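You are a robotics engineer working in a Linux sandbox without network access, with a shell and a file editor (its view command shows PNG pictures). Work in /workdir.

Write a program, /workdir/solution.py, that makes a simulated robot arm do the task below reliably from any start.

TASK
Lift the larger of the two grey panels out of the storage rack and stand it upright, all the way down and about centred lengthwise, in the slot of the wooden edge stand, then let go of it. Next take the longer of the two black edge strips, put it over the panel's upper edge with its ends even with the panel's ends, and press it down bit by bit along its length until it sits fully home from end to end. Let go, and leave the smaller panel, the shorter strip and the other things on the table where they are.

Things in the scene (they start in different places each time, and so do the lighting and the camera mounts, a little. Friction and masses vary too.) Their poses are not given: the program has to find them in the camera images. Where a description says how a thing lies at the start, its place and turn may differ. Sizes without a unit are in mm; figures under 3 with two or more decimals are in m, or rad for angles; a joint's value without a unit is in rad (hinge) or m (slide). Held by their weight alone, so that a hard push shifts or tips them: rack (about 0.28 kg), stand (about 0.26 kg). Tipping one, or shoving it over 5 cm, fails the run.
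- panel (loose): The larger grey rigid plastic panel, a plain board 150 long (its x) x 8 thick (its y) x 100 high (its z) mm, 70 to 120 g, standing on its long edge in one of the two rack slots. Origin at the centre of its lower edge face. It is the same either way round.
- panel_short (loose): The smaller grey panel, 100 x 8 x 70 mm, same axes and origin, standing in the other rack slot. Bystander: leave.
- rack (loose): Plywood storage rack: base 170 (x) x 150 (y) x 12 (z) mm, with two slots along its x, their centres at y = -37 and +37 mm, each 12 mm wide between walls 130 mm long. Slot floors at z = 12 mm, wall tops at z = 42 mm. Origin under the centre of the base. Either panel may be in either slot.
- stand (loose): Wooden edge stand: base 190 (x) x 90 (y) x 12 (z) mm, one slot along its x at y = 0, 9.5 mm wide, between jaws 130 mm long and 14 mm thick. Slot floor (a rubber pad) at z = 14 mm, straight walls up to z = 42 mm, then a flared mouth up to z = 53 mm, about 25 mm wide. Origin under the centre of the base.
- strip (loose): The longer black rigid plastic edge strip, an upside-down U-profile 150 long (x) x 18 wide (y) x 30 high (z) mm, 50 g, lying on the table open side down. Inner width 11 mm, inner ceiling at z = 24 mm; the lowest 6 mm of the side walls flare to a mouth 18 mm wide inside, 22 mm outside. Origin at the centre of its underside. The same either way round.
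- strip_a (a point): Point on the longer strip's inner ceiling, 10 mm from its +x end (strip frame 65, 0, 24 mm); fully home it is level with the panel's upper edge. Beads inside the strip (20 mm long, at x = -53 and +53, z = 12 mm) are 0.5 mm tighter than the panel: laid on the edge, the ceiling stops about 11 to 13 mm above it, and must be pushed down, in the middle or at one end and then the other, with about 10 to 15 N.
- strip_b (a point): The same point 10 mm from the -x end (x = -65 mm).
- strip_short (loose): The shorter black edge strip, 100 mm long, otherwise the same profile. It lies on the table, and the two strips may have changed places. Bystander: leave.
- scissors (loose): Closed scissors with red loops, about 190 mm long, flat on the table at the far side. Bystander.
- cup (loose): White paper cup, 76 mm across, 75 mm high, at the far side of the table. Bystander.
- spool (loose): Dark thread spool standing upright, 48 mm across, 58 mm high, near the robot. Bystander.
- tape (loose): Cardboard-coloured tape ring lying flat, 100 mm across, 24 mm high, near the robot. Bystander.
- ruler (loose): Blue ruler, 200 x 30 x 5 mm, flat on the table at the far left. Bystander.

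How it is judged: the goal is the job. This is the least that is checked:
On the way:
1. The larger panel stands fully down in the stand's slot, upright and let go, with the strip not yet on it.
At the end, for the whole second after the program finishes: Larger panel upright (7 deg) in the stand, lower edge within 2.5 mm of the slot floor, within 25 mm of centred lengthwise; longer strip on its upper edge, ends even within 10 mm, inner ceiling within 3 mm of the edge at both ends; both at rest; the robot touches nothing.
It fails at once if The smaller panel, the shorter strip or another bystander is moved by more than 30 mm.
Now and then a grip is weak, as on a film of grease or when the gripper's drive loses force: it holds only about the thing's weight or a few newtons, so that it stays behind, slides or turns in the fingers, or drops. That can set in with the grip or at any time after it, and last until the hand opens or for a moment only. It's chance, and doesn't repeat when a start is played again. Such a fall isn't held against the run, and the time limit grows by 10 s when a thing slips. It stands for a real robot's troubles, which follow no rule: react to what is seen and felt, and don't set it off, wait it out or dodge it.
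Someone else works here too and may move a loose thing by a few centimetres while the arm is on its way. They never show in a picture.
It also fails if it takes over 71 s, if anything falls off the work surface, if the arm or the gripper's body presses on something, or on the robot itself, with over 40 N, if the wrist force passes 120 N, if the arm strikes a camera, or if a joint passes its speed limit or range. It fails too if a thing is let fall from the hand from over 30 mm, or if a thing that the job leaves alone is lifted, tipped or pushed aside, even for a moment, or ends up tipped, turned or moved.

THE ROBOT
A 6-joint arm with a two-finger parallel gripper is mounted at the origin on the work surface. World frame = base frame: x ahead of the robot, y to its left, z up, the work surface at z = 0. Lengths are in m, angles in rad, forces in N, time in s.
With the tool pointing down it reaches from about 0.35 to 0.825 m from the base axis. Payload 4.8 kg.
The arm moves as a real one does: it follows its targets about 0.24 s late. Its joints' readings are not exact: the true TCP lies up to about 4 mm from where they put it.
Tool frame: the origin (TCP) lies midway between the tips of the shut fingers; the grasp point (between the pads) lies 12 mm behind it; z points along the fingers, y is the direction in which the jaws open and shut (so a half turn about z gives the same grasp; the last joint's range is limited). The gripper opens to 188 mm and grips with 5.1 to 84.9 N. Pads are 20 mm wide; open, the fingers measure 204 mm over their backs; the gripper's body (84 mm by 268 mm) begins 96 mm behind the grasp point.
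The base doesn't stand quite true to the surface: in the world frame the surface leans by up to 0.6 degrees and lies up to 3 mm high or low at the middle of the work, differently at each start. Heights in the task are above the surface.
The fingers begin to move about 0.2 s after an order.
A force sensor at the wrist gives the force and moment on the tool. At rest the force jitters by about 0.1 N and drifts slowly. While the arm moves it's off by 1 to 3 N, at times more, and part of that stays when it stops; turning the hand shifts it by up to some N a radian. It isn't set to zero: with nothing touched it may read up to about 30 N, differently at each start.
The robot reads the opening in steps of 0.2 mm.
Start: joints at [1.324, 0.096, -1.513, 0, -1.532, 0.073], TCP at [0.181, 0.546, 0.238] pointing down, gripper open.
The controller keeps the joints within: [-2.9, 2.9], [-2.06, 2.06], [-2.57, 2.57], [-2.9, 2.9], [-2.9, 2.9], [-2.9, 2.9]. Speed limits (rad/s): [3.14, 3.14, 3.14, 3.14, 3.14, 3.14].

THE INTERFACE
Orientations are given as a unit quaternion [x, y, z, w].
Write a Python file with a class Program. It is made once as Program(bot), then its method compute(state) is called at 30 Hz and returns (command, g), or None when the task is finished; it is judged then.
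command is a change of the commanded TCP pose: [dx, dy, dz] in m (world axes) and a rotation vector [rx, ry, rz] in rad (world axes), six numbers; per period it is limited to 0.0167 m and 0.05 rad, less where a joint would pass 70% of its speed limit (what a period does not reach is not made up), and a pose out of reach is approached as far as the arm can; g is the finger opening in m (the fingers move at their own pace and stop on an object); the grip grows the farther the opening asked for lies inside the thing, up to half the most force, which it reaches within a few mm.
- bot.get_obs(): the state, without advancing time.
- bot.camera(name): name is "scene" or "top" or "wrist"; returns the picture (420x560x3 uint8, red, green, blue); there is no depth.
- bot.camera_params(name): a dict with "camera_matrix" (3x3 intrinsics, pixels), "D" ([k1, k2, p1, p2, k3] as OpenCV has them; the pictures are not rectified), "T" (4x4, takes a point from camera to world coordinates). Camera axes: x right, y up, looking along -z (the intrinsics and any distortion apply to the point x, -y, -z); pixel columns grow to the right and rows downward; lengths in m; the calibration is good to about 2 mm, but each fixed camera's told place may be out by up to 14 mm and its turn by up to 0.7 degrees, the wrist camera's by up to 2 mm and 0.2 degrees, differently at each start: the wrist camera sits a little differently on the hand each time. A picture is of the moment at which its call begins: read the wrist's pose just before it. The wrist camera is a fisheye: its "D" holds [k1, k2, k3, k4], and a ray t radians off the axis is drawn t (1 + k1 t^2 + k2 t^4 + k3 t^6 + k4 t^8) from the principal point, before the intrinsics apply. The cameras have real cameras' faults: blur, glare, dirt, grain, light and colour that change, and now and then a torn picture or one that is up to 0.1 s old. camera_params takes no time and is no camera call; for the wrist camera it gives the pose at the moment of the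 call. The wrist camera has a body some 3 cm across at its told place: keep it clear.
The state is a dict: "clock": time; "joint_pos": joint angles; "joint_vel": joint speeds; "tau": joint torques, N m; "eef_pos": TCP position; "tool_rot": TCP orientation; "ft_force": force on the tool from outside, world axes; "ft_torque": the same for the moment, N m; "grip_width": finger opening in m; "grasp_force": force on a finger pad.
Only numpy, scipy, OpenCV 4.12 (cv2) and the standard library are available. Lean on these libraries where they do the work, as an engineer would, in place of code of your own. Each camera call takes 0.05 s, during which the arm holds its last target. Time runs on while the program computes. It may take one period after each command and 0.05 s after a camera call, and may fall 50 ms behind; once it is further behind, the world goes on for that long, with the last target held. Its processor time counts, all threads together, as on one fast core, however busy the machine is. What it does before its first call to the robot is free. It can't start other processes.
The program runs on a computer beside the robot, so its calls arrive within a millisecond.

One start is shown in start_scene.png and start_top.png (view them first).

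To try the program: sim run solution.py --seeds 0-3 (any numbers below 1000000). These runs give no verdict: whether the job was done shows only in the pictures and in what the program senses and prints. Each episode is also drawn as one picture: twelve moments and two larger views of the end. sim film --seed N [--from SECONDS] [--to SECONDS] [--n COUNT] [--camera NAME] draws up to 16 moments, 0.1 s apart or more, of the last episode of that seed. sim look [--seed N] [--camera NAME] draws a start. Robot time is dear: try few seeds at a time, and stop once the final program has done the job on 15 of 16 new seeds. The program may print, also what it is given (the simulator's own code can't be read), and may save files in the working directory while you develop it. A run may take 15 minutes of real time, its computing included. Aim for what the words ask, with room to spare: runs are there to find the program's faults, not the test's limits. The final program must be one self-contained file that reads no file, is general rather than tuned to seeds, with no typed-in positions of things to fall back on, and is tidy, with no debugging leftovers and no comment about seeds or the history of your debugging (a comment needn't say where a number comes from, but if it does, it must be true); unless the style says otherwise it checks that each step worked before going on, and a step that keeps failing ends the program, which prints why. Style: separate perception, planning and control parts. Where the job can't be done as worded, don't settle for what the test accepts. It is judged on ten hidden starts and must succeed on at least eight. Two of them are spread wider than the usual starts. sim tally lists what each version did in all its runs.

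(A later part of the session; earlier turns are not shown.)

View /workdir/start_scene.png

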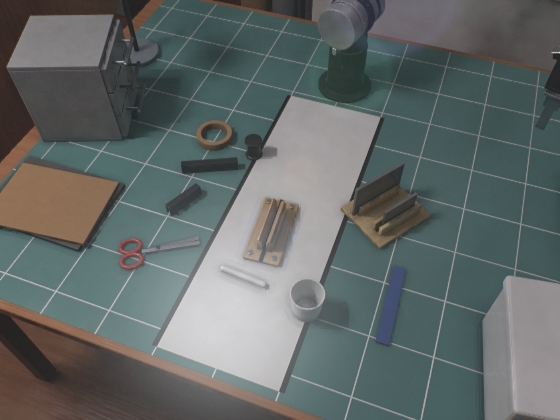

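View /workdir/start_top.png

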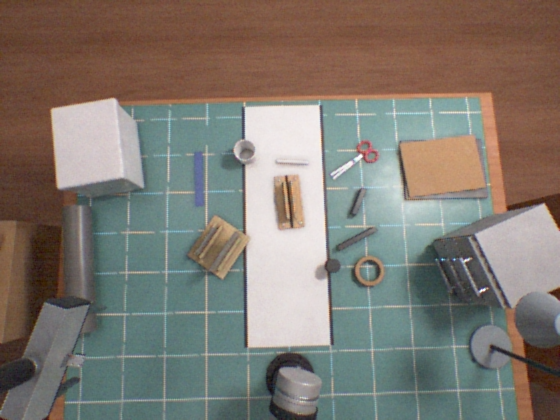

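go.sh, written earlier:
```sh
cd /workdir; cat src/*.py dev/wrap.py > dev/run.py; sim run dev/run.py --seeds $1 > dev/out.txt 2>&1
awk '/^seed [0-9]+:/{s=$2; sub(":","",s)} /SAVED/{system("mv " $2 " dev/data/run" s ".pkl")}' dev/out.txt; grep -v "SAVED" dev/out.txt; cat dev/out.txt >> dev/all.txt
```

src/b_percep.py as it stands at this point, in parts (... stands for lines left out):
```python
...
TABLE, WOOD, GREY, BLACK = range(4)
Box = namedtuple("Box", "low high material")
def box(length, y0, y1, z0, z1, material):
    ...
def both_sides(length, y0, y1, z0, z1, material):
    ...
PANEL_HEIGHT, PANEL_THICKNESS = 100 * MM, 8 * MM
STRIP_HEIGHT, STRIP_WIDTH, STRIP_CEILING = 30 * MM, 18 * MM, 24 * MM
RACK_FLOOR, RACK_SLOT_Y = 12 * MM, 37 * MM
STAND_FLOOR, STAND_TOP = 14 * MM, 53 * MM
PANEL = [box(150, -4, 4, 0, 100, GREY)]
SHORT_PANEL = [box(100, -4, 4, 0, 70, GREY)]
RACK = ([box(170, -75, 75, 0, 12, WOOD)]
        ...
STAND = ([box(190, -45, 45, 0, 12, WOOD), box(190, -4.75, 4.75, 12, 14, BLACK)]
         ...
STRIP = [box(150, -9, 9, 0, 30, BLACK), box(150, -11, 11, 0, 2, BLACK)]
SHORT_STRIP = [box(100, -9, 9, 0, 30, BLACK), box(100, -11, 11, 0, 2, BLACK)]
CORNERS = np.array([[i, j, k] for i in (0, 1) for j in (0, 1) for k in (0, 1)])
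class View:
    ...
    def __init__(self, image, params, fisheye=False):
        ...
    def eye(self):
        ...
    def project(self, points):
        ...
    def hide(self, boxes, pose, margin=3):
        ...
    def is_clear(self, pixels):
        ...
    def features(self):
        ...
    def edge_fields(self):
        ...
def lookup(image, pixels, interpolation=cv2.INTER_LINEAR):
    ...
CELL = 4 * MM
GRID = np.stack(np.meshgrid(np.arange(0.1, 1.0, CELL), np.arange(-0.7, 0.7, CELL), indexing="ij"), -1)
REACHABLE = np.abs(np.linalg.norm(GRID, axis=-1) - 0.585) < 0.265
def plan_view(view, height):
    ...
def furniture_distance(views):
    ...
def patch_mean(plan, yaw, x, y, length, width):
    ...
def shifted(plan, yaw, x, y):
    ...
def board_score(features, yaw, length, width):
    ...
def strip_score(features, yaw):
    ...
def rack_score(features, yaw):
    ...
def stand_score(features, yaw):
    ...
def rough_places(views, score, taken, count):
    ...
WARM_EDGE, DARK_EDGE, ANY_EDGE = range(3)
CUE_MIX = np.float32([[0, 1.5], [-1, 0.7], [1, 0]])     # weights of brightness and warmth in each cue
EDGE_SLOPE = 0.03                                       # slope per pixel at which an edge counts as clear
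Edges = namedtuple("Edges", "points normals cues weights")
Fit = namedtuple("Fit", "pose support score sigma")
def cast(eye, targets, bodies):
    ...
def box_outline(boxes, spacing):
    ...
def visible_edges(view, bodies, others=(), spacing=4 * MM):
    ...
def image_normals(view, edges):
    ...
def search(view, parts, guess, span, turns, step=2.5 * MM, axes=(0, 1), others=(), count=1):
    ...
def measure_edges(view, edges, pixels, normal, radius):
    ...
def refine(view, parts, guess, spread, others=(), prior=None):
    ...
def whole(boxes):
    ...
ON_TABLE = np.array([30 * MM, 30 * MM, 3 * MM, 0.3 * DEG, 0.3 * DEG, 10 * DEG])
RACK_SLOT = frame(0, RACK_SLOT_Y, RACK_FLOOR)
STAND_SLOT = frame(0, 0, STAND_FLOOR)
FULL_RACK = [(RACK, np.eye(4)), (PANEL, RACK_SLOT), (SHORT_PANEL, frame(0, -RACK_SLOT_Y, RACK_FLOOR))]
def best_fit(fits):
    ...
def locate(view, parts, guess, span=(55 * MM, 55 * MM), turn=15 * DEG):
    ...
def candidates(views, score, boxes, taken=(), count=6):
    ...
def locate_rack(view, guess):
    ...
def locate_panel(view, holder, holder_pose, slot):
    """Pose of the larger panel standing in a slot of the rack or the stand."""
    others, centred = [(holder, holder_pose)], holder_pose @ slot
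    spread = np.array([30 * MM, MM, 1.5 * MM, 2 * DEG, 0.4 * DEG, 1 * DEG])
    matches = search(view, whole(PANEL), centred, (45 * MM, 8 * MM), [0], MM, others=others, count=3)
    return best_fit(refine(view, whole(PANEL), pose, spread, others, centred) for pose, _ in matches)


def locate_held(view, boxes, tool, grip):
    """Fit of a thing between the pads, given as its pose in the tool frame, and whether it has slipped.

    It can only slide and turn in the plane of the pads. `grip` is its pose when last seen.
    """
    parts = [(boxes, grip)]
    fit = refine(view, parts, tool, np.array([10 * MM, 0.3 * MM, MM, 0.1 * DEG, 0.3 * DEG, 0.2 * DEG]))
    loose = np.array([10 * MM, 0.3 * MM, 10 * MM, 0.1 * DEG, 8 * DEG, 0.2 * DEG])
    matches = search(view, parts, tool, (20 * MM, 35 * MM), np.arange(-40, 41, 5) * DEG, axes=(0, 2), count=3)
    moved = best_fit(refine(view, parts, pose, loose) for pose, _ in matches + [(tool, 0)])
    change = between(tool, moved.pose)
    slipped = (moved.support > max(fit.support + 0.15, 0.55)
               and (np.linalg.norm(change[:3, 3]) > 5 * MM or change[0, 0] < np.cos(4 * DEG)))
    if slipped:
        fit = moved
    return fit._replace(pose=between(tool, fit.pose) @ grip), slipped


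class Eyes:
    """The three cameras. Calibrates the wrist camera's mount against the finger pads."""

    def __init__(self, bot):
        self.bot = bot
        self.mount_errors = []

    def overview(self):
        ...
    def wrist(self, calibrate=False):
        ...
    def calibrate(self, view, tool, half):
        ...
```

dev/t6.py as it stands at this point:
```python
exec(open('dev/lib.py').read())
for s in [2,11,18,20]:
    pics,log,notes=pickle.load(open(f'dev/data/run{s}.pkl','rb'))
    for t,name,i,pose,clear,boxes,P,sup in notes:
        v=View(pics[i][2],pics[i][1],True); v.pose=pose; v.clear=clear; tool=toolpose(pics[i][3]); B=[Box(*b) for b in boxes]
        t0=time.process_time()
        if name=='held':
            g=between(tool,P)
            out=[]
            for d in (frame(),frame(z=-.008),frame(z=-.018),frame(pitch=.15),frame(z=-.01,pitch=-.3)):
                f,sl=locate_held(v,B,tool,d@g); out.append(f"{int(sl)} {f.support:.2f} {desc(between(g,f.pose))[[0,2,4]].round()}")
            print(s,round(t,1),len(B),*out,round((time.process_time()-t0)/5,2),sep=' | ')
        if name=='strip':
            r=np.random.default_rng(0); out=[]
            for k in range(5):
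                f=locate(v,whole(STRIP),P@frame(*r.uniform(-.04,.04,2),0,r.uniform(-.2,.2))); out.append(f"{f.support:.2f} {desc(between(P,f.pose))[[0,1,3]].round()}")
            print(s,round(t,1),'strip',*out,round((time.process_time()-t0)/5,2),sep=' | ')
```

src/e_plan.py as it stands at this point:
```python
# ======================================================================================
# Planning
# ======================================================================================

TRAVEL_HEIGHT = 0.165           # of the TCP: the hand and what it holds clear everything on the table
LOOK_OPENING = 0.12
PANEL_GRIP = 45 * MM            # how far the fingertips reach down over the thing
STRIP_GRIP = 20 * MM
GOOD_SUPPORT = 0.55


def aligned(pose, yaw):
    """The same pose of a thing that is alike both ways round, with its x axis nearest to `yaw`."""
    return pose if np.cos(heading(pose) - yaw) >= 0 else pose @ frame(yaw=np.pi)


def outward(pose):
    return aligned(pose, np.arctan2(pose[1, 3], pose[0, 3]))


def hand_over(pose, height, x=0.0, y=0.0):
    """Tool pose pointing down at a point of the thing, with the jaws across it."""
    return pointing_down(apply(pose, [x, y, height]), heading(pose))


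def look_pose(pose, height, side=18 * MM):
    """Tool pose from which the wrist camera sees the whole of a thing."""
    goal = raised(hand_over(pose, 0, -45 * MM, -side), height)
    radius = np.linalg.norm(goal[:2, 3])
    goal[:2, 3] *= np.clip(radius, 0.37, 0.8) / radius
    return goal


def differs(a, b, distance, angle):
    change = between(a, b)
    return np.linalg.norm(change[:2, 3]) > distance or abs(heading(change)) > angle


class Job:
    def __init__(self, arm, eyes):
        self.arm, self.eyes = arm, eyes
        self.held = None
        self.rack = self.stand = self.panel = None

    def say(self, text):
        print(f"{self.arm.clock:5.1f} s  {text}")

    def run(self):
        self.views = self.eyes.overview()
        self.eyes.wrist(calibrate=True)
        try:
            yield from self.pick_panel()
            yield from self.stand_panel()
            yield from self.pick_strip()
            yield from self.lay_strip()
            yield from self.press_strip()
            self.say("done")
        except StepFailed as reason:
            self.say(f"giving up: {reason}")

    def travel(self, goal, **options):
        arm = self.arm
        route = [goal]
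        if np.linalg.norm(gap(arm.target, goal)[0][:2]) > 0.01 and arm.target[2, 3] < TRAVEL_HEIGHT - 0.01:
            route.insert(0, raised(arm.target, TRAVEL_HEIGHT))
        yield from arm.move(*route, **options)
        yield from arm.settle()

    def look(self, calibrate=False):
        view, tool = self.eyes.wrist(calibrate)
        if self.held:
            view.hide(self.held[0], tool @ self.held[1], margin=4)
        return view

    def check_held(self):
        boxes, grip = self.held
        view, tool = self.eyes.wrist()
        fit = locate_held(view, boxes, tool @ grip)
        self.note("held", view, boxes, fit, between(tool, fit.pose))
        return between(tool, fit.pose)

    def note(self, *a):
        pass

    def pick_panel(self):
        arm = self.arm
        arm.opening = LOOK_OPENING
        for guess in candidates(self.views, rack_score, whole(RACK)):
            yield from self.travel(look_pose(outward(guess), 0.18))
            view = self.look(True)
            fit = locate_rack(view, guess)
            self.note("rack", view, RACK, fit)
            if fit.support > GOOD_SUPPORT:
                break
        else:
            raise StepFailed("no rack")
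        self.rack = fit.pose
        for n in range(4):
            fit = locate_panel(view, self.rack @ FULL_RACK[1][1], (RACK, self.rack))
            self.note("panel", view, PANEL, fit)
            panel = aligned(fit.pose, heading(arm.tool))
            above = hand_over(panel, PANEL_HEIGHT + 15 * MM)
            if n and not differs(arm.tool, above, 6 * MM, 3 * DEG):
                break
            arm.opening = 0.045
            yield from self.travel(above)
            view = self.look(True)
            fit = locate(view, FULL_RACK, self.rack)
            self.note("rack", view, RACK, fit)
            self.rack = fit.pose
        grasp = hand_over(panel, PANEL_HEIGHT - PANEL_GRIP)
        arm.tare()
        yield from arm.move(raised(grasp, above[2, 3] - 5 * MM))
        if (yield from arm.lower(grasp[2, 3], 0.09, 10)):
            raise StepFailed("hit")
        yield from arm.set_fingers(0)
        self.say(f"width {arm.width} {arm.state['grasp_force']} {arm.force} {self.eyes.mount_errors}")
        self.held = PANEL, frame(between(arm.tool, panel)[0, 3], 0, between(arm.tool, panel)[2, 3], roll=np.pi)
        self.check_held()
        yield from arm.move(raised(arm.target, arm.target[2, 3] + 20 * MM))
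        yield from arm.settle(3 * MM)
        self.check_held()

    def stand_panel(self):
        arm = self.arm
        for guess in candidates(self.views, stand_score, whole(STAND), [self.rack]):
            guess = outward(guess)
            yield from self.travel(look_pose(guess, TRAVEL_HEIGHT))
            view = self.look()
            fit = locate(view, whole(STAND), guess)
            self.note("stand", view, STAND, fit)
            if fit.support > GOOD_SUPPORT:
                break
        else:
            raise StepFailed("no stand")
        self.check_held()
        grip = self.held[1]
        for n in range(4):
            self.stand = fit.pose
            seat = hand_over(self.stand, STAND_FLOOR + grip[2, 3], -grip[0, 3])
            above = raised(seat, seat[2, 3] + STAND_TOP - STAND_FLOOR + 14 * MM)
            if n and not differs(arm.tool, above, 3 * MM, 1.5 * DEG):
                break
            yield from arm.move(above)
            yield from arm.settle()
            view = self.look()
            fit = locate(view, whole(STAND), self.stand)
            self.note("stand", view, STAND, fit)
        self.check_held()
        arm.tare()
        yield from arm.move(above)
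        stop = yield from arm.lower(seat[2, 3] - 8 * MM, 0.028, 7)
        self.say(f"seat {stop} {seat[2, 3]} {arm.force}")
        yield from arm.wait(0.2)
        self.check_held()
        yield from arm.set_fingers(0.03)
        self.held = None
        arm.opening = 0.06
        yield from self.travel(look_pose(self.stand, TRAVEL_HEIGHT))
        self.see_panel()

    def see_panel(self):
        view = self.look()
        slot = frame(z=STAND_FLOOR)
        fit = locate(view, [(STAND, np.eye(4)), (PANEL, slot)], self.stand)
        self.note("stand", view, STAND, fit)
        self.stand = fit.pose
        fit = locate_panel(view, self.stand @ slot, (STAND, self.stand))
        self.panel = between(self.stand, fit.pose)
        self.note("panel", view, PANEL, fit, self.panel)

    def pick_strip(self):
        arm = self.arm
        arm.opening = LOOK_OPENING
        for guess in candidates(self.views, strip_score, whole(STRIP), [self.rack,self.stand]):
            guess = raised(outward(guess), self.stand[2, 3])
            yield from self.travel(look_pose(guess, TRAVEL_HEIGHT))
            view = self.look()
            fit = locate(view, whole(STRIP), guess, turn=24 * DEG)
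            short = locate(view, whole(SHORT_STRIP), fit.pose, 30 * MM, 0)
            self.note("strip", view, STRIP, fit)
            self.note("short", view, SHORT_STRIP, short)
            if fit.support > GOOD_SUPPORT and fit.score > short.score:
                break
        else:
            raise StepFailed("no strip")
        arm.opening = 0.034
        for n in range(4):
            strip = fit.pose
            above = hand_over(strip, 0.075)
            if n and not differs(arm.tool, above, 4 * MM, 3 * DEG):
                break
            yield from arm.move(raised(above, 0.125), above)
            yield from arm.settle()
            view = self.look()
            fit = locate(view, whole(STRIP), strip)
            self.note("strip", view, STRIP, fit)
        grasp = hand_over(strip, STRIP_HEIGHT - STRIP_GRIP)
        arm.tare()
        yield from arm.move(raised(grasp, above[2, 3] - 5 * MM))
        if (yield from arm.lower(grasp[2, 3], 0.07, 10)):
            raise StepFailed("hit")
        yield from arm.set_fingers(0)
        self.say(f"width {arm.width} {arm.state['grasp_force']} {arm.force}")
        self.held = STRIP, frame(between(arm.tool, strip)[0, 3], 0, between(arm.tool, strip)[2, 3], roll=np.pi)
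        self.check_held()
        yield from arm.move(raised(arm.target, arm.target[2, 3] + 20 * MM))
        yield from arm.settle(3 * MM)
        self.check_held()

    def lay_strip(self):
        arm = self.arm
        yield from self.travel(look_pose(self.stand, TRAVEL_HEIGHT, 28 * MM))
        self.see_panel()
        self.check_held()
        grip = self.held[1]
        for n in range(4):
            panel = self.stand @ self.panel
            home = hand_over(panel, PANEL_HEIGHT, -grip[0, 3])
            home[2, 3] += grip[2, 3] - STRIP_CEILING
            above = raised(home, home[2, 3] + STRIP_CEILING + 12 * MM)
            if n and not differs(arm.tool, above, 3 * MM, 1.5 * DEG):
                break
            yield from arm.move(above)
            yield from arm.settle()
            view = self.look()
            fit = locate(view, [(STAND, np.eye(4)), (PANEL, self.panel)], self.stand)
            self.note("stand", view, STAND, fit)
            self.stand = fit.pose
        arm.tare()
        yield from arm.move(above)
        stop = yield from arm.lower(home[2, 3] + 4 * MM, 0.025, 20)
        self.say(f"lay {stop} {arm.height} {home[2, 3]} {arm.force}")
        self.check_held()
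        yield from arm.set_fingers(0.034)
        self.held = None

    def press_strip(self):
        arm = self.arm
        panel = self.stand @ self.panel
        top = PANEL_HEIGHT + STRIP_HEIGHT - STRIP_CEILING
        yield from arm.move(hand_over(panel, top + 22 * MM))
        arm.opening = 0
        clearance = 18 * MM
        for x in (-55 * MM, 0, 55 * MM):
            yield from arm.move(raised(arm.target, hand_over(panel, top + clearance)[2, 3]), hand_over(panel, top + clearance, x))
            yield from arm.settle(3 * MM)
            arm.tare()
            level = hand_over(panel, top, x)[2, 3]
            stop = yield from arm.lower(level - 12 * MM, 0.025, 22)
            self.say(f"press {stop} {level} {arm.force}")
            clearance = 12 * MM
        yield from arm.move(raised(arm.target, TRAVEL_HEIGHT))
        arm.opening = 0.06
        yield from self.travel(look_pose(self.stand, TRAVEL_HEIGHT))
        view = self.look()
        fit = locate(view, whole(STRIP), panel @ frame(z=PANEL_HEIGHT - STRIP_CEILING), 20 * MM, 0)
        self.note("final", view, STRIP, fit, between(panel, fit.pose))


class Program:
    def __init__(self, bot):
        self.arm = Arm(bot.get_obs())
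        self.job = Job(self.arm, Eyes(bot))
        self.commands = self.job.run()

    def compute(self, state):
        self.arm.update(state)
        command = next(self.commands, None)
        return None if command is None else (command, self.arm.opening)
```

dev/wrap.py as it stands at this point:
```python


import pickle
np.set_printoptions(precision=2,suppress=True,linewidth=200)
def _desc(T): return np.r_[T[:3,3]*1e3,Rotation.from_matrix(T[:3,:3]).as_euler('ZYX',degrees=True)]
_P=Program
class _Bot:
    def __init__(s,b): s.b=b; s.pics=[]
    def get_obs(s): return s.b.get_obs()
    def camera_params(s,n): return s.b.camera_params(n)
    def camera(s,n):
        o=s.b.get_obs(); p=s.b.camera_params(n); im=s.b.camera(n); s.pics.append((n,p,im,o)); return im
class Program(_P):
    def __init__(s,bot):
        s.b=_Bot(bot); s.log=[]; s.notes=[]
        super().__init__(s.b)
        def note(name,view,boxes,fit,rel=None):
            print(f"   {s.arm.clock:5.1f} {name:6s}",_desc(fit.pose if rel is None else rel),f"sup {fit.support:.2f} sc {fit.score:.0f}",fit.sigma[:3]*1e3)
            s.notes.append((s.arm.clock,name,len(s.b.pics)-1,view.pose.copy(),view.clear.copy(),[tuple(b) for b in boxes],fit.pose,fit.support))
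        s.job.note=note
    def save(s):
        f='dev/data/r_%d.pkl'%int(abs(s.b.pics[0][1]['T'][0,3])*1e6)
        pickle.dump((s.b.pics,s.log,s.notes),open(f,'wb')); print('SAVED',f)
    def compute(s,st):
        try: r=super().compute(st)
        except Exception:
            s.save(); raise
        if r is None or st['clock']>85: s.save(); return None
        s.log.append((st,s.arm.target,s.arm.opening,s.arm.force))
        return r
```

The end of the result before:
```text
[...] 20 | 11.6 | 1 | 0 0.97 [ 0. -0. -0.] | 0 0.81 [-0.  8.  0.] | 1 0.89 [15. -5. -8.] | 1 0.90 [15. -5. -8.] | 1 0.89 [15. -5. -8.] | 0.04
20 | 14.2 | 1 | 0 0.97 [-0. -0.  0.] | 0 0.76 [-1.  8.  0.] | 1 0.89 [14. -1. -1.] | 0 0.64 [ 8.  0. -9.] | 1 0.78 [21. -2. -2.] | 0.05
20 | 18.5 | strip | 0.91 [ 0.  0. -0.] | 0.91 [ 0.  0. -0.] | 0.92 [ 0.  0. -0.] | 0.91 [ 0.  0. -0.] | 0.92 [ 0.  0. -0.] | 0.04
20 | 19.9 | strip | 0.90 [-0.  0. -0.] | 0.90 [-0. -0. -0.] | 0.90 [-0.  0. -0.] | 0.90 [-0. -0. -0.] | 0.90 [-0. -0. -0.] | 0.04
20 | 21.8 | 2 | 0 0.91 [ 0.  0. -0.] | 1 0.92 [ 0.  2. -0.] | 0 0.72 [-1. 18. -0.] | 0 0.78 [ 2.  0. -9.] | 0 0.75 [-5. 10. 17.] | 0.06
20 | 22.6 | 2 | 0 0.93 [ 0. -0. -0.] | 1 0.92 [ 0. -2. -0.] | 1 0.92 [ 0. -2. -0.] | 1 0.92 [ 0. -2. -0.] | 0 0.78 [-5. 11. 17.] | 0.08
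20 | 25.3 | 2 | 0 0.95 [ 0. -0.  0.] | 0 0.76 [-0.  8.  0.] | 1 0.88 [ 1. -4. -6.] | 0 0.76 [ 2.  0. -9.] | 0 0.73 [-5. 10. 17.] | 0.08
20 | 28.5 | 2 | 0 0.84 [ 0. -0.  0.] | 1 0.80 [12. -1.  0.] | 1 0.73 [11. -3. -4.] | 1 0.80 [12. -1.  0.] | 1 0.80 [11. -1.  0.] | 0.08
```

```bash
cd /workdir; python3 - <<'E'
s=open('src/b_percep.py').read()
a=s.index('def locate_held'); b=s.index('class Eyes')
s=s[:a]+'''def locate_held(view, boxes, tool, grip, swing):
    """Fit of a thing between the pads, given as its pose in the tool frame, and whether it has slipped.

    It can only slide, and turn by up to `swing`, in the plane of the pads. `grip` is its pose
    when last seen.
    """
    parts = [(boxes, grip)]
    fit = refine(view, parts, tool, np.array([10 * MM, 0.3 * MM, MM, 0.1 * DEG, 0.3 * DEG, 0.2 * DEG]))
    loose = np.array([10 * MM, 0.3 * MM, 10 * MM, 0.1 * DEG, swing / 5, 0.2 * DEG])
    turns = np.arange(-swing, swing + DEG, 5 * DEG)
    starts = [pose for pose, _ in search(view, parts, tool, (20 * MM, 35 * MM), turns, axes=(0, 2), count=3)]
    starts += [tool @ frame(z=slide * MM) for slide in (0, 8, 16, 24)]
    moved = best_fit(refine(view, parts, pose, loose) for pose in starts)
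    change = between(tool, moved.pose)
    slipped = (moved.support > max(fit.support + 0.08, 0.55)
               and (abs(change[2, 3]) > 5.5 * MM or change[0, 0] < np.cos(5 * DEG)))
    if slipped:
        fit = moved
    return fit._replace(pose=between(tool, fit.pose) @ grip), slipped


'''+s[b:]
open('src/b_percep.py','w').write(s)
s=open('dev/t6.py').read().replace("tool,d@g)","tool,d@g,(40 if len(B)>1 else 5)*DEG)").replace("if name=='strip'","if 0").replace("frame(pitch=.15),frame(z=-.01,pitch=-.3))","*((frame(pitch=.15),frame(z=-.01,pitch=-.3)) if len(B)>1 else (frame(z=-.028),)))")
open('dev/t6.py','w').write(s)
E
python3 dev/t6.py
cat > src/e_plan.py <<'E'
# ======================================================================================
# Planning
# ======================================================================================

TRAVEL_HEIGHT = 0.17            # of the TCP: the hand and what it holds clear every loose thing
HIGH_TRAVEL_HEIGHT = 0.3        # the same beside the furniture
FURNITURE_MARGIN = 45 * MM
LOOK_OPENING = 0.12
GOOD_SUPPORT = 0.6              # share of a model's edges that a fit must find in the picture
PRESS_FORCE = 22.0
ATTEMPTS = 4

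# For each way of gripping, "side" or "end": the width gripped and how far the fingertips reach down.
# `hover` is the height above the thing of the last look, `swing` how far it may turn in a weak grip.
Thing = namedtuple("Thing", "name boxes height side end hover swing")
THE_PANEL = Thing("panel", PANEL, PANEL_HEIGHT, (8 * MM, 45 * MM), (150 * MM, 40 * MM), 15 * MM, 5 * DEG)
THE_STRIP = Thing("strip", STRIP, STRIP_HEIGHT, (18 * MM, 19 * MM), (150 * MM, 13 * MM), 45 * MM, 40 * DEG)
Held = namedtuple("Held", "thing width grip")

# Points under the hand's body and camera, in the tool frame.
HAND_OUTLINE = np.array([[x, y, 0] for x in (-42, 42) for y in np.linspace(-134, 134, 11)]
                        + [[82, -33, 0], [82, -3, 0]]) * MM


def azimuth(pose):
    return np.arctan2(pose[1, 3], pose[0, 3])


def wrist_turn(tool):
    """How far the last joint is from the middle of its range."""
    return abs(nearest_turn(heading(tool) - azimuth(tool), 0, 2 * np.pi))


def hand_over(pose, yaw, x=0.0, z=0.0):
    """Tool pointing down at the point (x, 0, z) of a thing, square to it and turned nearest to `yaw`."""
    return pointing_down(apply(pose, [x, 0, z]), nearest_turn(heading(pose), yaw, np.pi / 2))


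def look_pose(pose, yaw, side=18 * MM):
    """Tool pose from which the wrist camera sees the whole of a thing."""
    goal = raised(hand_over(pose, yaw) @ frame(-45 * MM, side), TRAVEL_HEIGHT)
    radius = np.linalg.norm(goal[:2, 3])
    goal[:2, 3] *= np.clip(radius, 0.37, 0.8) / radius
    return goal


def outward_yaw(pose):
    """The tool's yaw for a grip on the sides of a thing that turns the last joint least."""
    return nearest_turn(heading(pose), azimuth(pose))


def differs(a, b, distance, angle):
    shift, turn = gap(a, b)
    return np.linalg.norm(shift[:2]) > distance or np.linalg.norm(turn) > angle


class Job:
    """The steps of the task. Each is a generator of commands that raises StepFailed if its check fails."""

    def __init__(self, arm, eyes):
        self.arm, self.eyes = arm, eyes
        self.held = None
        self.rack = self.stand = None
        self.panel_in_stand = STAND_SLOT
        self.panel_top = None           # height at which the shut fingers touch the standing panel
        self.height_error = 0.0         # touched height less seen height
        self.views = eyes.overview()
        self.furniture = furniture_distance(self.views)
        self.places = {"rack": candidates(self.views, rack_score, RACK)}
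        eyes.wrist(calibrate=True)

    def run(self):
        for name, step in (("standing the panel", self.stand_panel), ("laying the strip", self.lay_strip),
                           ("pressing the strip", self.press_strip)):
            for _ in range(ATTEMPTS):
                try:
                    yield from step()
                    self.say(f"{name}: done")
                    break
                except StepFailed as reason:
                    self.say(f"{name}: {reason}")
                    yield from self.arm.move(raised(self.arm.target, max(self.arm.target[2, 3], TRAVEL_HEIGHT)))
            else:
                self.say(f"giving up: {name} failed {ATTEMPTS} times")
                return

    def say(self, text):
        print(f"{self.arm.clock:5.1f} s  {text}")

    def note(self, *a):
        pass

    # ---- moving about ------------------------------------------------------------------

    def clearance(self, tool):
        """Least distance, seen from above, between the hand and the furniture."""
        cells = np.round((apply(tool, HAND_OUTLINE)[:, :2] - GRID[0, 0]) / CELL).astype(int)
        return self.furniture[tuple(np.clip(cells, 0, np.array(self.furniture.shape) - 1).T)].min()

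    def feel_held(self):
        if self.held and self.arm.width < self.held.width - 4 * MM:
            name, self.held = self.held.thing.name, None
            raise StepFailed(f"the {name} has left the fingers")

    def travel(self, goal):
        """Up, across and down to `goal`, at a height that clears whatever is in between."""
        start = self.arm.target
        tight = self.arm.synchronised and self.clearance(start) < FURNITURE_MARGIN
        height = HIGH_TRAVEL_HEIGHT if tight or self.clearance(goal) < FURNITURE_MARGIN else TRAVEL_HEIGHT
        route = [raised(start, height)] if start[2, 3] < height - 0.015 else []
        route += [raised(goal, height)] if goal[2, 3] < height - 0.015 else []
        yield from self.arm.move(*route, goal, watch=self.feel_held)
        yield from self.arm.settle()

    def go_to_look(self, pose, yaw, side=18 * MM):
        goal = look_pose(pose, yaw, side)
        if not self.held:
            self.arm.opening = LOOK_OPENING
        if self.clearance(goal) < FURNITURE_MARGIN:
            goal = raised(goal, HIGH_TRAVEL_HEIGHT)
        if differs(self.arm.target, goal, 5 * MM, 3 * DEG) or abs(self.arm.target[2, 3] - goal[2, 3]) > 5 * MM:
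            yield from self.travel(goal)

    # ---- looking -----------------------------------------------------------------------

    def see(self, name, find):
        """Apply `find` to a wrist picture, and to a second one if the fit is poor."""
        for _ in range(2):
            view, tool = self.eyes.wrist(calibrate=self.stand is None and not self.held and self.arm.width > 0.04)
            if self.held:
                view.hide(self.held.thing.boxes, tool @ self.held.grip, margin=4)
            fit = find(view)
            self.note(name, view, fit)
            if fit.support >= GOOD_SUPPORT:
                return fit.pose
        raise StepFailed(f"the {name} is not to be seen where it should be")

    def visit(self, name, find):
        """Look at the likely places of a thing in turn until `find` recognises it; return its pose."""
        places = self.places[name]
        for _ in range(min(3, len(places))):
            yield from self.go_to_look(places[0], outward_yaw(places[0]))
            try:
                places[0] = self.see(name, lambda view: find(view, places[0]))
                return places[0]
            except StepFailed:
                places.append(places.pop(0))
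        raise StepFailed(f"the {name} was not found")

    def see_stand(self, with_panel):
        parts = whole(STAND) + ([(PANEL, self.panel_in_stand)] if with_panel else [])
        self.stand = self.see("stand", lambda view: locate(view, parts, self.stand))

    def see_panel_in_rack(self):
        self.rack = self.see("rack", lambda view: locate(view, FULL_RACK, self.rack))
        return self.see("panel", lambda view: locate_panel(view, RACK, self.rack, RACK_SLOT))

    def see_panel_in_stand(self):
        self.see_stand(with_panel=True)
        panel = self.see("panel", lambda view: locate_panel(view, STAND, self.stand, STAND_SLOT))
        self.panel_in_stand = between(self.stand, panel)
        return panel

    def find_strip(self, view, guess):
        """Fit of the longer strip on the table, with no support if the shorter one fits better."""
        view.hide(STAND[:1], self.stand, margin=0)
        view.hide(RACK[:1], self.rack, margin=0)
        fit = locate(view, whole(STRIP), raised(guess, self.stand[2, 3]), turn=24 * DEG)
        short = locate(view, whole(SHORT_STRIP), fit.pose, (30 * MM, 3 * MM), 0)
        return fit if fit.score > short.score else fit._replace(support=0.0)

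    def see_held(self):
        """Update the held thing's place in the hand; True if it has slipped."""
        self.feel_held()
        view, tool = self.eyes.wrist()
        fit, slipped = locate_held(view, self.held.thing.boxes, tool, self.held.grip, self.held.thing.swing)
        self.note("slip" if slipped else "held", view, fit._replace(pose=tool @ fit.pose), fit.pose)
        if fit.support > 0.5:
            self.held = self.held._replace(grip=fit.pose)
        if slipped:
            self.say(f"the {self.held.thing.name} has slipped in the fingers")
        return slipped

    # ---- picking up and setting down ---------------------------------------------------

    def choose_grip(self, thing, pose):
        """Yaw, width and depth of the grip: on the sides, unless the hand only has room across the ends."""
        yaw = outward_yaw(pose)
        room = self.clearance(hand_over(pose, yaw))
        if room < FURNITURE_MARGIN:
            tools = [hand_over(pose, yaw + turn) for turn in (np.pi / 2, -np.pi / 2)]
            tool = max((t for t in tools if wrist_turn(t) < 150 * DEG),
                       key=lambda t: min(self.clearance(t), FURNITURE_MARGIN) - 0.005 * wrist_turn(t))
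            if self.clearance(tool) > room + 20 * MM:
                return (heading(tool), *thing.end)
        return (yaw, *thing.side)

    def pick(self, thing, pose, see_again):
        """Grip the thing, lift it a little and check that it has come along."""
        arm = self.arm
        yaw, width, depth = self.choose_grip(thing, pose)
        arm.opening = width + (36 if thing is THE_PANEL else 16) * MM
        for _ in range(ATTEMPTS):
            yield from self.travel(hand_over(pose, yaw, z=thing.height + thing.hover))
            pose = see_again(pose)
            above = hand_over(pose, yaw, z=thing.height + thing.hover)
            if not differs(arm.tool, above, 8 * MM, 4 * DEG):
                break
        else:
            raise StepFailed(f"the {thing.name} does not stay in one place")
        pose = frame(z=self.height_error) @ pose
        grasp = hand_over(pose, yaw, z=thing.height - depth)
        arm.tare()
        yield from arm.move(raised(grasp, pose[2, 3] + thing.height + 8 * MM))
        if (yield from arm.lower(grasp[2, 3], 0.06, 9.0)) is not None:
            raise StepFailed(f"the fingers met something on their way down around the {thing.name}")
        yield from arm.set_fingers(width - 8 * MM)
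        if abs(arm.width - width) < 3 * MM:
            grip = between(arm.tool, pose)
            grip[:3, :3] = Rotation.from_euler("ZYX", np.round(Rotation.from_matrix(grip[:3, :3]).as_euler("ZYX")
                                                               / (np.pi / 2)) * np.pi / 2).as_matrix()
            grip[1, 3] = 0
            self.held = Held(thing, width, grip)
            yield from arm.move(raised(grasp, grasp[2, 3] + 0.5 * depth + 3 * MM))
            yield from arm.settle(4 * MM)
            if arm.width > width - 4 * MM and not self.see_held():
                return
            arm.tare()
            yield from arm.lower(grasp[2, 3], 0.03, 6.0)
        problem = "did not come along" if self.held else f"is not between the fingers ({arm.width / MM:.0f} mm apart)"
        yield from self.let_go(width)
        raise StepFailed(f"the {thing.name} {problem}")

    def let_go(self, width):
        self.held = None
        yield from self.arm.set_fingers(width + 18 * MM)

    def tool_for(self, goal):
        """The tool pose that puts the held thing at `goal`, either way round."""
        level = frame(*goal[:3, 3], heading(goal))
        tools = [level @ frame(yaw=turn) @ np.linalg.inv(self.held.grip) for turn in (0, np.pi)]
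        return min(tools, key=lambda t: wrist_turn(t) + 0.3 * np.linalg.norm(gap(self.arm.target, t)[1]))

    def set_down(self, goal, entry, beyond, force, short, with_panel):
        """Lower the held thing to `goal` (a pose in the stand's frame) and let go of it.

        It is lined up `entry` above the goal and sent `beyond` it, until it pushes with `force`.
        It has jammed if it stops more than `short` above the goal.
        """
        arm = self.arm
        self.see_held()
        for _ in range(ATTEMPTS):
            seat = self.tool_for(self.stand @ goal)
            yield from arm.move(raised(seat, seat[2, 3] + entry), watch=self.feel_held)
            yield from arm.settle()
            slipped = self.see_held()
            self.see_stand(with_panel)
            seat = self.tool_for(self.stand @ goal)
            if not slipped and not differs(arm.tool, seat, 4 * MM, 2 * DEG):
                break
        else:
            raise StepFailed(f"the {self.held.thing.name} cannot be lined up")
        lined_up_with = self.stand
        seat[2, 3] += self.height_error
        arm.tare()
        yield from arm.move(raised(seat, arm.target[2, 3] - 6 * MM))
        stop = yield from arm.lower(seat[2, 3] - beyond, 0.027, force)
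        self.say(f"DBG stop {stop} {arm.height} {seat[2, 3]} {arm.force}")
        self.feel_held()
        if stop is not None and stop > seat[2, 3] + short:
            raise StepFailed(f"the {self.held.thing.name} jammed {(stop - seat[2, 3]) / MM:.0f} mm short")
        if stop is None and arm.force[2] < 5:
            # Nothing pushes back: either the grip is weak, or the stand is no longer underneath.
            self.see_stand(with_panel)
            if differs(self.stand, lined_up_with, 7 * MM, 5 * DEG):
                raise StepFailed("the stand has been moved")
        yield from self.let_go(self.held.width)

    def press(self, x, level, clearance):
        """Push down with the shut fingers at `x` along the panel; return the height at which they stop."""
        arm = self.arm
        above = raised(hand_over(self.stand @ self.panel_in_stand, heading(arm.target), x, PANEL_HEIGHT), level + clearance)
        route = [raised(arm.target, above[2, 3])] if arm.target[2, 3] < above[2, 3] else []
        yield from arm.move(*route, above)
        yield from arm.settle(4 * MM)
        arm.tare()
        stop = yield from arm.lower(level - 12 * MM, 0.025, PRESS_FORCE)
        self.say(f"DBG press {stop} {level} {arm.force}")
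        if stop is None:
            raise StepFailed("the fingers found nothing to press on")
        return stop

    # ---- the steps ---------------------------------------------------------------------

    def pick_panel(self):
        """Pick up the panel from wherever it stands. False if it needs no more moving."""
        if self.stand is not None:
            yield from self.go_to_look(self.stand, outward_yaw(self.stand), 35 * MM)
            try:
                panel = self.see_panel_in_stand()
            except StepFailed:
                pass
            else:
                if abs(self.panel_in_stand[0, 3]) < 10 * MM:
                    return False
                yield from self.pick(THE_PANEL, panel, lambda _: self.see_panel_in_stand())
                return True
        self.rack = yield from self.visit("rack", locate_rack)
        if "stand" not in self.places:
            self.places["stand"] = candidates(self.views, stand_score, STAND, [self.rack])
        panel = self.see("panel", lambda view: locate_panel(view, RACK, self.rack, RACK_SLOT))
        yield from self.pick(THE_PANEL, panel, lambda _: self.see_panel_in_rack())
        return True

    def stand_panel(self):
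        if self.held or (yield from self.pick_panel()):
            self.stand = yield from self.visit("stand", lambda view, guess: locate(view, whole(STAND), guess))
            yield from self.set_down(STAND_SLOT, STAND_TOP - STAND_FLOOR + 16 * MM, 10 * MM, 7.0, 20 * MM, False)
            self.panel_in_stand = STAND_SLOT
            yield from self.go_to_look(self.stand, outward_yaw(self.stand), 35 * MM)
            self.see_panel_in_stand()
            if abs(self.panel_in_stand[0, 3]) >= 10 * MM:
                raise StepFailed(f"the panel stands {self.panel_in_stand[0, 3] / MM:.0f} mm off centre")
        # A push on its edge sends the panel all the way down, and gives the height of the edge.
        self.arm.opening = 0
        seen_top = self.stand[2, 3] + STAND_FLOOR + PANEL_HEIGHT
        self.panel_top = yield from self.press(0, seen_top, 12 * MM)
        if self.panel_top > seen_top + 10 * MM:
            raise StepFailed("the panel does not go all the way down")
        self.height_error = self.panel_top - seen_top

    def lay_strip(self):
        if not self.held:
            if "strip" not in self.places:
                taken = [self.rack, self.stand]
                self.places["strip"] = candidates(self.views, strip_score, STRIP, taken)
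            strip = yield from self.visit("strip", self.find_strip)
            yield from self.pick(THE_STRIP, strip, lambda pose: self.see(
                "strip", lambda view: locate(view, whole(STRIP), pose, (50 * MM, 8 * MM), 6 * DEG)))
        home = frame(z=PANEL_HEIGHT - STRIP_CEILING)
        yield from self.go_to_look(self.stand, heading(self.tool_for(self.stand)), 28 * MM)
        self.see_panel_in_stand()
        # Only push it into its beads: it goes home under the presses along its length.
        reach = STRIP_HEIGHT - self.held.grip[2, 3]
        remaining = 5 * MM if self.held.width < 0.1 else reach - 4 * MM
        yield from self.set_down(self.panel_in_stand @ home, STRIP_CEILING + 16 * MM, -remaining, 20.0, 17 * MM, True)

    def press_strip(self):
        arm = self.arm
        home = self.panel_top + STRIP_HEIGHT - STRIP_CEILING
        yield from arm.move(raised(arm.target, max(arm.target[2, 3], home + 22 * MM)))
        yield from arm.wait(0.1)
        yield from arm.set_fingers(0)
        gaps = []
        for x in (-55 * MM, 0, 55 * MM):
            gaps.append((yield from self.press(x, home, 10 * MM if gaps else 16 * MM)) - home)
        self.say("the strip's gap to the panel's edge: " + ", ".join(f"{g / MM:.1f}" for g in gaps) + " mm")
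        yield from self.go_to_look(self.stand, outward_yaw(self.stand))
        panel = self.stand @ self.panel_in_stand
        strip = self.see("strip", lambda view: locate(
            view, whole(STRIP), panel @ frame(z=PANEL_HEIGHT - STRIP_CEILING), (30 * MM, 10 * MM), 3 * DEG))
        self.say(f"DBG even {between(panel, strip)[:3, 3] * 1e3}")
        if max(gaps) > 2 * MM:
            raise StepFailed("the strip is not fully home")


class Program:
    def __init__(self, bot):
        self.arm = Arm(bot.get_obs())
        self.job = Job(self.arm, Eyes(bot))
        self.commands = self.job.run()

    def compute(self, state):
        self.arm.update(state)
        command = next(self.commands, None)
        return None if command is None else (command, self.arm.opening)
E
python3 - <<'E'
s=open('/workdir/dev/wrap.py').read()
s=s.replace("def note(name,view,boxes,fit,rel=None):","""def note(name,view,fit,rel=None):
            boxes=s.job.held.thing.boxes if name in('held','slip') else dict(rack=RACK,stand=STAND,panel=PANEL,strip=STRIP)[name]""")
open('/workdir/dev/wrap.py','w').write(s)
E
bash dev/go.sh 18,19
```

```text
2 | 6.8 | 1 | 0 0.82 [0. 0. 0.] | 1 0.82 [0. 0. 0.] | 1 0.83 [0. 0. 0.] | 1 0.82 [-0.  1.  0.] | 0.04
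2 | 7.6 | 1 | 0 0.74 [-0. -0.  0.] | 1 0.75 [-4.  6.  5.] | 1 0.75 [-4.  5.  5.] | 1 0.73 [4. 3. 0.] | 0.04
2 | 19.8 | 1 | 0 0.91 [ 0. -0. -0.] | 1 0.91 [ 0. -0. -0.] | 1 0.91 [ 0. -0. -0.] | 1 0.91 [-0.  0.  0.] | 0.04
2 | 20.9 | 1 | 0 0.91 [ 0. -0. -0.] | 1 0.83 [15. -4. -5.] | 1 0.83 [15. -4. -5.] | 1 0.91 [-0.  0.  0.] | 0.04
2 | 23.6 | 1 | 0 0.80 [ 0. -0.  0.] | 1 0.80 [ 0. -3. -0.] | 1 0.81 [ 0. -1. -0.] | 1 0.80 [-0.  0.  0.] | 0.04
2 | 31.1 | 2 | 0 0.92 [ 0.  0. -0.] | 0 0.77 [-0.  8.  0.] | 1 0.88 [ 1. -3. -3.] | 1 0.87 [ 1. -2. -3.] | 1 0.90 [ 0. -1. -0.] | 0.1
2 | 31.9 | 2 | 0 0.95 [ 0. -0. -0.] | 1 0.95 [ 0. -0. -0.] | 1 0.95 [-0.  0.  0.] | 1 0.95 [ 0. -0. -0.] | 1 0.94 [ 0. -1. -0.] | 0.1
2 | 34.3 | 2 | 0 0.91 [ 0. -0.  0.] | 1 0.88 [ 1. -2. -2.] | 1 0.91 [ 1. -2. -1.] | 1 0.88 [ 1. -2. -2.] | 1 0.80 [ 9. -1. -1.] | 0.08
2 | 37.4 | 2 | 0 0.73 [-0. -0.  0.] | 1 0.74 [-0. -0.  0.] | 1 0.75 [-0. -0.  0.] | 1 0.67 [ 1. -4. -3.] | 1 0.69 [12. -1. -0.] | 0.08
11 | 6.6 | 1 | 0 0.96 [ 0. -0.  0.] | 1 0.96 [ 0. -2. -0.] | 1 0.96 [ 0. -1. -0.] | 1 0.96 [-0. -0.  0.] | 0.04
11 | 7.4 | 1 | 0 0.94 [-0. -0.  0.] | 1 0.95 [ 0. -2. -0.] | 1 0.94 [ 0. -1. -0.] | 1 0.94 [-0. -0.  0.] | 0.04
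11 | 10.5 | 1 | 0 0.94 [-0. -0.  0.] | 1 0.95 [ 0. -3. -0.] | 1 0.94 [ 0. -2. -0.] | 1 0.94 [-0. -0.  0.] | 0.04
11 | 11.8 | 1 | 0 0.97 [-0. -0.  0.] | 1 0.97 [ 0. -2. -0.] | 1 0.97 [ 0. -1. -0.] | 1 0.97 [-0. -0.  0.] | 0.04
11 | 14.4 | 1 | 0 0.94 [ 0. -0.  0.] | 1 0.95 [ 0. -2. -0.] | 1 0.95 [ 0. -1. -0.] | 1 0.95 [-0. -0.  0.] | 0.04
11 | 22.0 | 2 | 0 0.94 [ 0. -0.  0.] | 1 0.94 [-0.  1.  0.] | 1 0.94 [-0.  0.  0.] | 1 0.86 [ 2. -2. -3.] | 1 0.93 [ 0. -1. -0.] | 0.08
11 | 22.8 | 2 | 0 0.96 [ 0. -0.  0.] | 1 0.95 [ 0. -1. -0.] | 1 0.95 [ 0. -1. -0.] | 1 0.90 [ 2. -3. -3.] | 1 0.96 [ 0. -0. -0.] | 0.08
11 | 25.1 | 2 | 0 0.97 [ 0. -0.  0.] | 1 0.97 [ 0. -2. -0.] | 1 0.97 [ 0. -1.  0.] | 1 0.96 [ 0. -2. -0.] | 1 0.97 [ 0. -1. -0.] | 0.1
11 | 28.1 | 2 | 0 0.71 [ 0. -0.  0.] | 1 0.68 [12. -1.  1.] | 0 0.63 [-1. 18.  0.] | 1 0.64 [ 1. -2. -2.] | 1 0.68 [12. -0.  1.] | 0.1
18 | 7.2 | 1 | 0 0.94 [-0. -0.  0.] | 1 0.94 [ 0. -2. -0.] | 1 0.94 [-0.  1.  0.] | 1 0.94 [-0.  0.  0.] | 0.04
18 | 8.1 | 1 | 0 0.92 [-0. -0.  0.] | 1 0.93 [ 0. -2. -0.] | 1 0.92 [ 0. -1. -0.] | 1 0.92 [-0.  0.  0.] | 0.04
18 | 10.7 | 1 | 0 0.93 [ 0.  0. -0.] | 1 0.93 [ 0.  0. -0.] | 1 0.93 [ 0. -0. -0.] | 1 0.93 [-0.  1.  0.] | 0.04
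18 | 12.1 | 1 | 0 0.95 [ 0.  0. -0.] | 1 0.94 [ 0. -2. -0.] | 1 0.95 [ 0.  0. -0.] | 1 0.95 [-0.  0.  0.] | 0.04
18 | 14.7 | 1 | 0 0.73 [ 0. -0.  0.] | 1 0.72 [8. 0. 0.] | 1 0.73 [8. 0. 0.] | 1 0.69 [17. -2. -5.] | 0.04
20 | 7.0 | 1 | 0 0.94 [-0. -0.  0.] | 1 0.95 [ 0. -2. -0.] | 1 0.95 [ 0. -1. -0.] | 1 0.95 [-0. -0.  0.] | 0.04
20 | 7.7 | 1 | 0 0.96 [-0. -0.  0.] | 1 0.88 [12. -3. -5.] | 1 0.88 [12. -3. -5.] | 1 0.88 [12. -3. -5.] | 0.04
20 | 10.4 | 1 | 0 0.93 [ 0. -0.  0.] | 1 0.93 [ 0. -2. -0.] | 1 0.94 [ 0. -1. -0.] | 1 0.93 [-0. -0.  0.] | 0.04
20 | 11.6 | 1 | 0 0.97 [ 0. -0. -0.] | 1 0.97 [ 0. -1. -0.] | 1 0.97 [ 0. -1. -0.] | 1 0.88 [17. -2. -5.] | 0.04
20 | 14.2 | 1 | 0 0.97 [-0. -0.  0.] | 1 0.97 [ 0. -2. -0.] | 1 0.97 [ 0. -1. -0.] | 1 0.92 [ 9. -0.  0.] | 0.04
20 | 21.8 | 2 | 0 0.91 [ 0.  0. -0.] | 1 0.92 [ 0.  2. -0.] | 1 0.83 [ 2. -6. -5.] | 0 0.78 [ 2.  0. -9.] | 0 0.75 [-5. 10. 17.] | 0.07
20 | 22.6 | 2 | 0 0.93 [ 0. -0. -0.] | 1 0.92 [ 0. -2.  0.] | 1 0.92 [ 0. -2. -0.] | 1 0.92 [ 0. -2. -0.] | 1 0.92 [ 0. -2. -0.] | 0.09
20 | 25.3 | 2 | 0 0.95 [ 0. -0.  0.] | 1 0.84 [  2.  -7. -10.] | 1 0.88 [ 1. -4. -6.] | 0 0.76 [ 2.  0. -9.] | 1 0.84 [  2.  -8. -10.] | 0.09
20 | 28.5 | 2 | 0 0.84 [ 0. -0.  0.] | 1 0.80 [12. -1.  0.] | 1 0.86 [ 0. -2. -0.] | 1 0.80 [12. -1.  0.] | 1 0.80 [11. -1.  0.] | 0.08
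seed 18: ran (47.68 s, 2.83 s of it while the program computed)
  peaks (forces smoothed over 0.04 s; joint_speed as a share of its limit): {'wrist_N': 26.31, 'joint_speed': 0.42}; upsets: ['stand was moved 35 mm at 13.8 s']
  printed:
         4.0 rack   [456.65 272.82   5.41 149.89   0.12  -0.45] sup 0.78 sc 168 [0.28 0.21 0.71]
         4.0 panel  [440.59 238.97  16.57 150.05   0.18  -0.46] sup 0.83 sc 52 [0.74 0.86 1.15]
         6.4 rack   [457.05 272.52   5.54 150.15   0.1   -0.46] sup 0.84 sc 165 [0.28 0.18 0.63]
         6.4 panel  [471.69 221.23  17.32 149.99   0.08  -4.88] sup 0.43 sc 12 [1.   0.42 1.42]
         6.4 panel  [475.49 217.65  17.66 150.3    0.12  -4.13] sup 0.35 sc 1 [0.89 0.6  1.24]
      6.4 s  standing the panel: the panel is not to be seen where it should be
         8.0 rack   [456.51 272.81   5.5  150.04   0.18  -0.43] sup 0.80 sc 168 [0.26 0.21 0.69]
         8.0 panel  [440.79 238.89  16.96 150.19   0.2   -0.28] sup 0.86 sc 56 [0.76 0.67 1.18]
         9.7 rack   [457.08 272.49   5.62 150.16   0.17  -0.48] sup 0.84 sc 165 [0.29 0.18 0.63]
         9.7 panel  [440.74 239.39  17.14 150.1    0.17  -0.6 ] sup 0.78 sc 52 [0.84 0.34 1.47]
        12.5 held   [   0.01    0.07   55.11 -179.99    0.   -179.99] sup 0.94 sc 31 [0.44 0.19 0.96]
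        14.8 stand  [728.41 167.81   5.66   9.59  -0.01  -0.08] sup 0.92 sc 120 [0.43 0.19 1.21]
        14.8 held   [   0.34    0.     55.16  179.99    0.   -180.  ] sup 0.94 sc 31 [0.43 0.19 0.95]
        16.1 held   [   0.21   -0.02   55.13 -179.99   -0.    179.99] sup 0.95 sc 32 [0.43 0.19 0.95]
        16.1 stand  [728.02 167.88   5.19   9.42  -0.01  -0.08] sup 0.94 sc 72 [0.41 0.23 1.41]
     18.4 s  DBG stop 0.07733740687892403 0.07731547731310347 0.07431942039271439 [-1.19 -0.03 12.44]
        20.5 stand  [728.27 167.88   6.36   9.5   -0.08  -0.17] sup 0.84 sc 143 [0.31 0.21 0.89]
        20.5 panel  [728.03 167.86  20.74   9.46  -0.07  -0.17] sup 0.93 sc 61 [0.72 0.67 1.08]
     22.8 s  DBG press 0.1206431947045302 0.12036352924647183 [-2.88 -0.03 25.1 ]
     22.8 s  standing the panel: done
        25.9 strip  [ 619.89 -222.17    7.56   15.63   -0.      0.03] sup 0.81 sc 88 [0.55 0.2  1.8 ]
        27.7 strip  [ 619.62 -221.99    7.4    15.68   -0.02    0.04] sup 0.82 sc 64 [0.48 0.19 2.28]
        30.1 held   [ -0.08   0.06  11.22   0.02   0.   180.  ] sup 0.94 sc 39 [0.37 0.18 0.94]
        32.8 stand  [728.28 167.82   6.3    9.54  -0.06  -0.23] sup 0.81 sc 114 [0.35 0.26 1.11]
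        32.8 panel  [728.22 167.94  20.51   9.52  -0.06  -0.08] sup 0.70 sc 34 [0.81 0.59 1.3 ]
        32.8 held   [ -0.3    0.03  11.4    0.04   0.   179.99] sup 0.77 sc 28 [0.38 0.19 0.94]
        34.5 held   [ -0.3    0.02  11.51   0.07   0.01 179.99] sup 0.56 sc 14 [0.39 0.21 0.94]
        34.5 stand  [728.01 167.91   5.79   9.43  -0.07  -0.22] sup 0.95 sc 64 [0.42 0.27 1.56]
     36.4 s  DBG stop None 0.11354309459159237 0.10778943842159439 [0.04 0.2  2.07]
        36.4 stand  [728.12 167.92   5.46   9.52  -0.1   -0.21] sup 0.93 sc 61 [0.37 0.28 1.37]
     37.0 s  laying the strip: done
     40.5 s  DBG press 0.12804870767131454 0.1266431947045302 [-5.23 -0.55 23.49]
     42.8 s  DBG press 0.1268780047705265 0.1266431947045302 [-2.71 -0.18 24.3 ]
     44.7 s  DBG press 0.12743563298459248 0.1266431947045302 [-0.76  0.49 23.76]
     44.7 s  the strip's gap to the panel's edge: 1.4, 0.2, 0.8 mm
        46.3 strip  [728.61 168.07  97.19   9.31  -0.09  -0.06] sup 0.90 sc 53 [0.44 0.21 1.25]
     46.3 s  DBG even [ 0.68 -0.15 77.52]
     46.3 s  pressing the strip: done
seed 19: ran (46.1 s, 2.35 s of it while the program computed)
  peaks (forces smoothed over 0.04 s; joint_speed as a share of its limit): {'wrist_N': 27.38, 'joint_speed': 0.4}
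  printed:
         4.0 rack   [481.74 326.43   4.47 163.42   0.05  -0.29] sup 0.76 sc 156 [0.28 0.21 0.7 ]
         4.0 panel  [469.13 291.29  15.51 163.52   0.07  -0.33] sup 0.83 sc 53 [0.72 0.81 1.12]
         6.2 rack   [481.93 326.35   4.02 163.55   0.12  -0.36] sup 0.83 sc 168 [0.28 0.17 0.63]
         6.2 panel  [468.96 291.43  15.64 163.55   0.12  -0.29] sup 0.87 sc 62 [0.83 0.3  1.47]
         9.0 held   [  -0.17    0.07   55.17 -179.98    0.   -179.99] sup 0.92 sc 30 [0.42 0.19 0.96]
        11.7 stand  [494.15 -85.93  -1.43  -2.73  -0.     0.  ] sup 0.87 sc 102 [0.39 0.22 1.2 ]
        11.7 held   [  -0.1     0.18   55.14 -179.95    0.   -179.98] sup 0.89 sc 28 [0.42 0.2  0.96]
        13.0 held   [  -0.1     0.03   55.26 -179.99    0.01 -179.99] sup 0.86 sc 26 [0.42 0.2  0.96]
        13.0 stand  [493.92 -85.85  -2.75  -2.92  -0.01   0.01] sup 0.94 sc 69 [0.39 0.23 1.43]
     15.3 s  DBG stop 0.07067380671225196 0.07066868291026894 0.06651448418856212 [-1.09  0.74 14.04]
        17.3 stand  [494.27 -85.94  -1.65  -2.88   0.03  -0.04] sup 0.88 sc 155 [0.32 0.21 0.98]
        17.3 panel  [494.31 -85.86  13.03  -3.07   0.05   0.02] sup 0.84 sc 53 [0.78 0.7  1.19]
     19.2 s  DBG press 0.11524017631051484 0.11235348772522995 [-2.22  0.78 24.91]
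     19.2 s  standing the panel: done
        22.3 strip  [ 423.55 -432.62   -1.36  -15.39   -0.      0.02] sup 0.79 sc 54 [0.73 0.38 2.48]
        25.9 strip  [ 425.02 -430.69   -0.8   -15.09   -0.      0.08] sup 0.86 sc 62 [0.35 0.33 1.03]
        28.1 held   [   0.73   -0.01   17.56  -90.03    0.   -179.9 ] sup 0.71 sc 33 [0.37 0.28 0.9 ]
        30.9 stand  [494.64 -84.53  -1.48  -2.8    0.02  -0.07] sup 0.89 sc 153 [0.34 0.21 0.97]
        30.9 panel  [494.67 -84.58  13.3   -2.93   0.    -0.04] sup 0.83 sc 50 [0.82 0.75 1.23]
        30.9 held   [   0.66   -0.02   18.09  -89.99    0.   -179.77] sup 0.74 sc 36 [0.37 0.28 0.91]
        32.1 held   [   0.12   -0.07   18.63  -89.98    0.   -179.65] sup 0.83 sc 45 [0.31 0.27 0.85]
        32.1 stand  [494.95 -84.29  -2.09  -2.84   0.03   0.04] sup 0.89 sc 92 [0.33 0.25 1.17]
     33.6 s  DBG stop None 0.12234876155101873 0.11020466642829863 [-0.33  0.08 12.19]
     34.1 s  laying the strip: done
     37.8 s  DBG press 0.12276284372780223 0.12124017631051484 [-8.27  1.23 25.14]
     39.9 s  DBG press 0.1215197472446254 0.12124017631051484 [-1.03  0.69 24.65]
     41.9 s  DBG press 0.12186814779636926 0.12124017631051484 [-2.15  0.39 26.09]
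     41.9 s  the strip's gap to the panel's edge: 1.5, 0.3, 0.6 mm
        44.8 strip  [495.42 -86.28  89.54  -3.06   0.02   0.07] sup 0.90 sc 53 [0.42 0.23 1.22]
     44.8 s  DBG even [ 0.51 -1.79 76.86]
     44.8 s  pressing the strip: done
seed 18 drawn, picture: /workdir/pics/film_15_18.png
seed 19 drawn, picture: /workdir/pics/film_15_19.png
2 run
```

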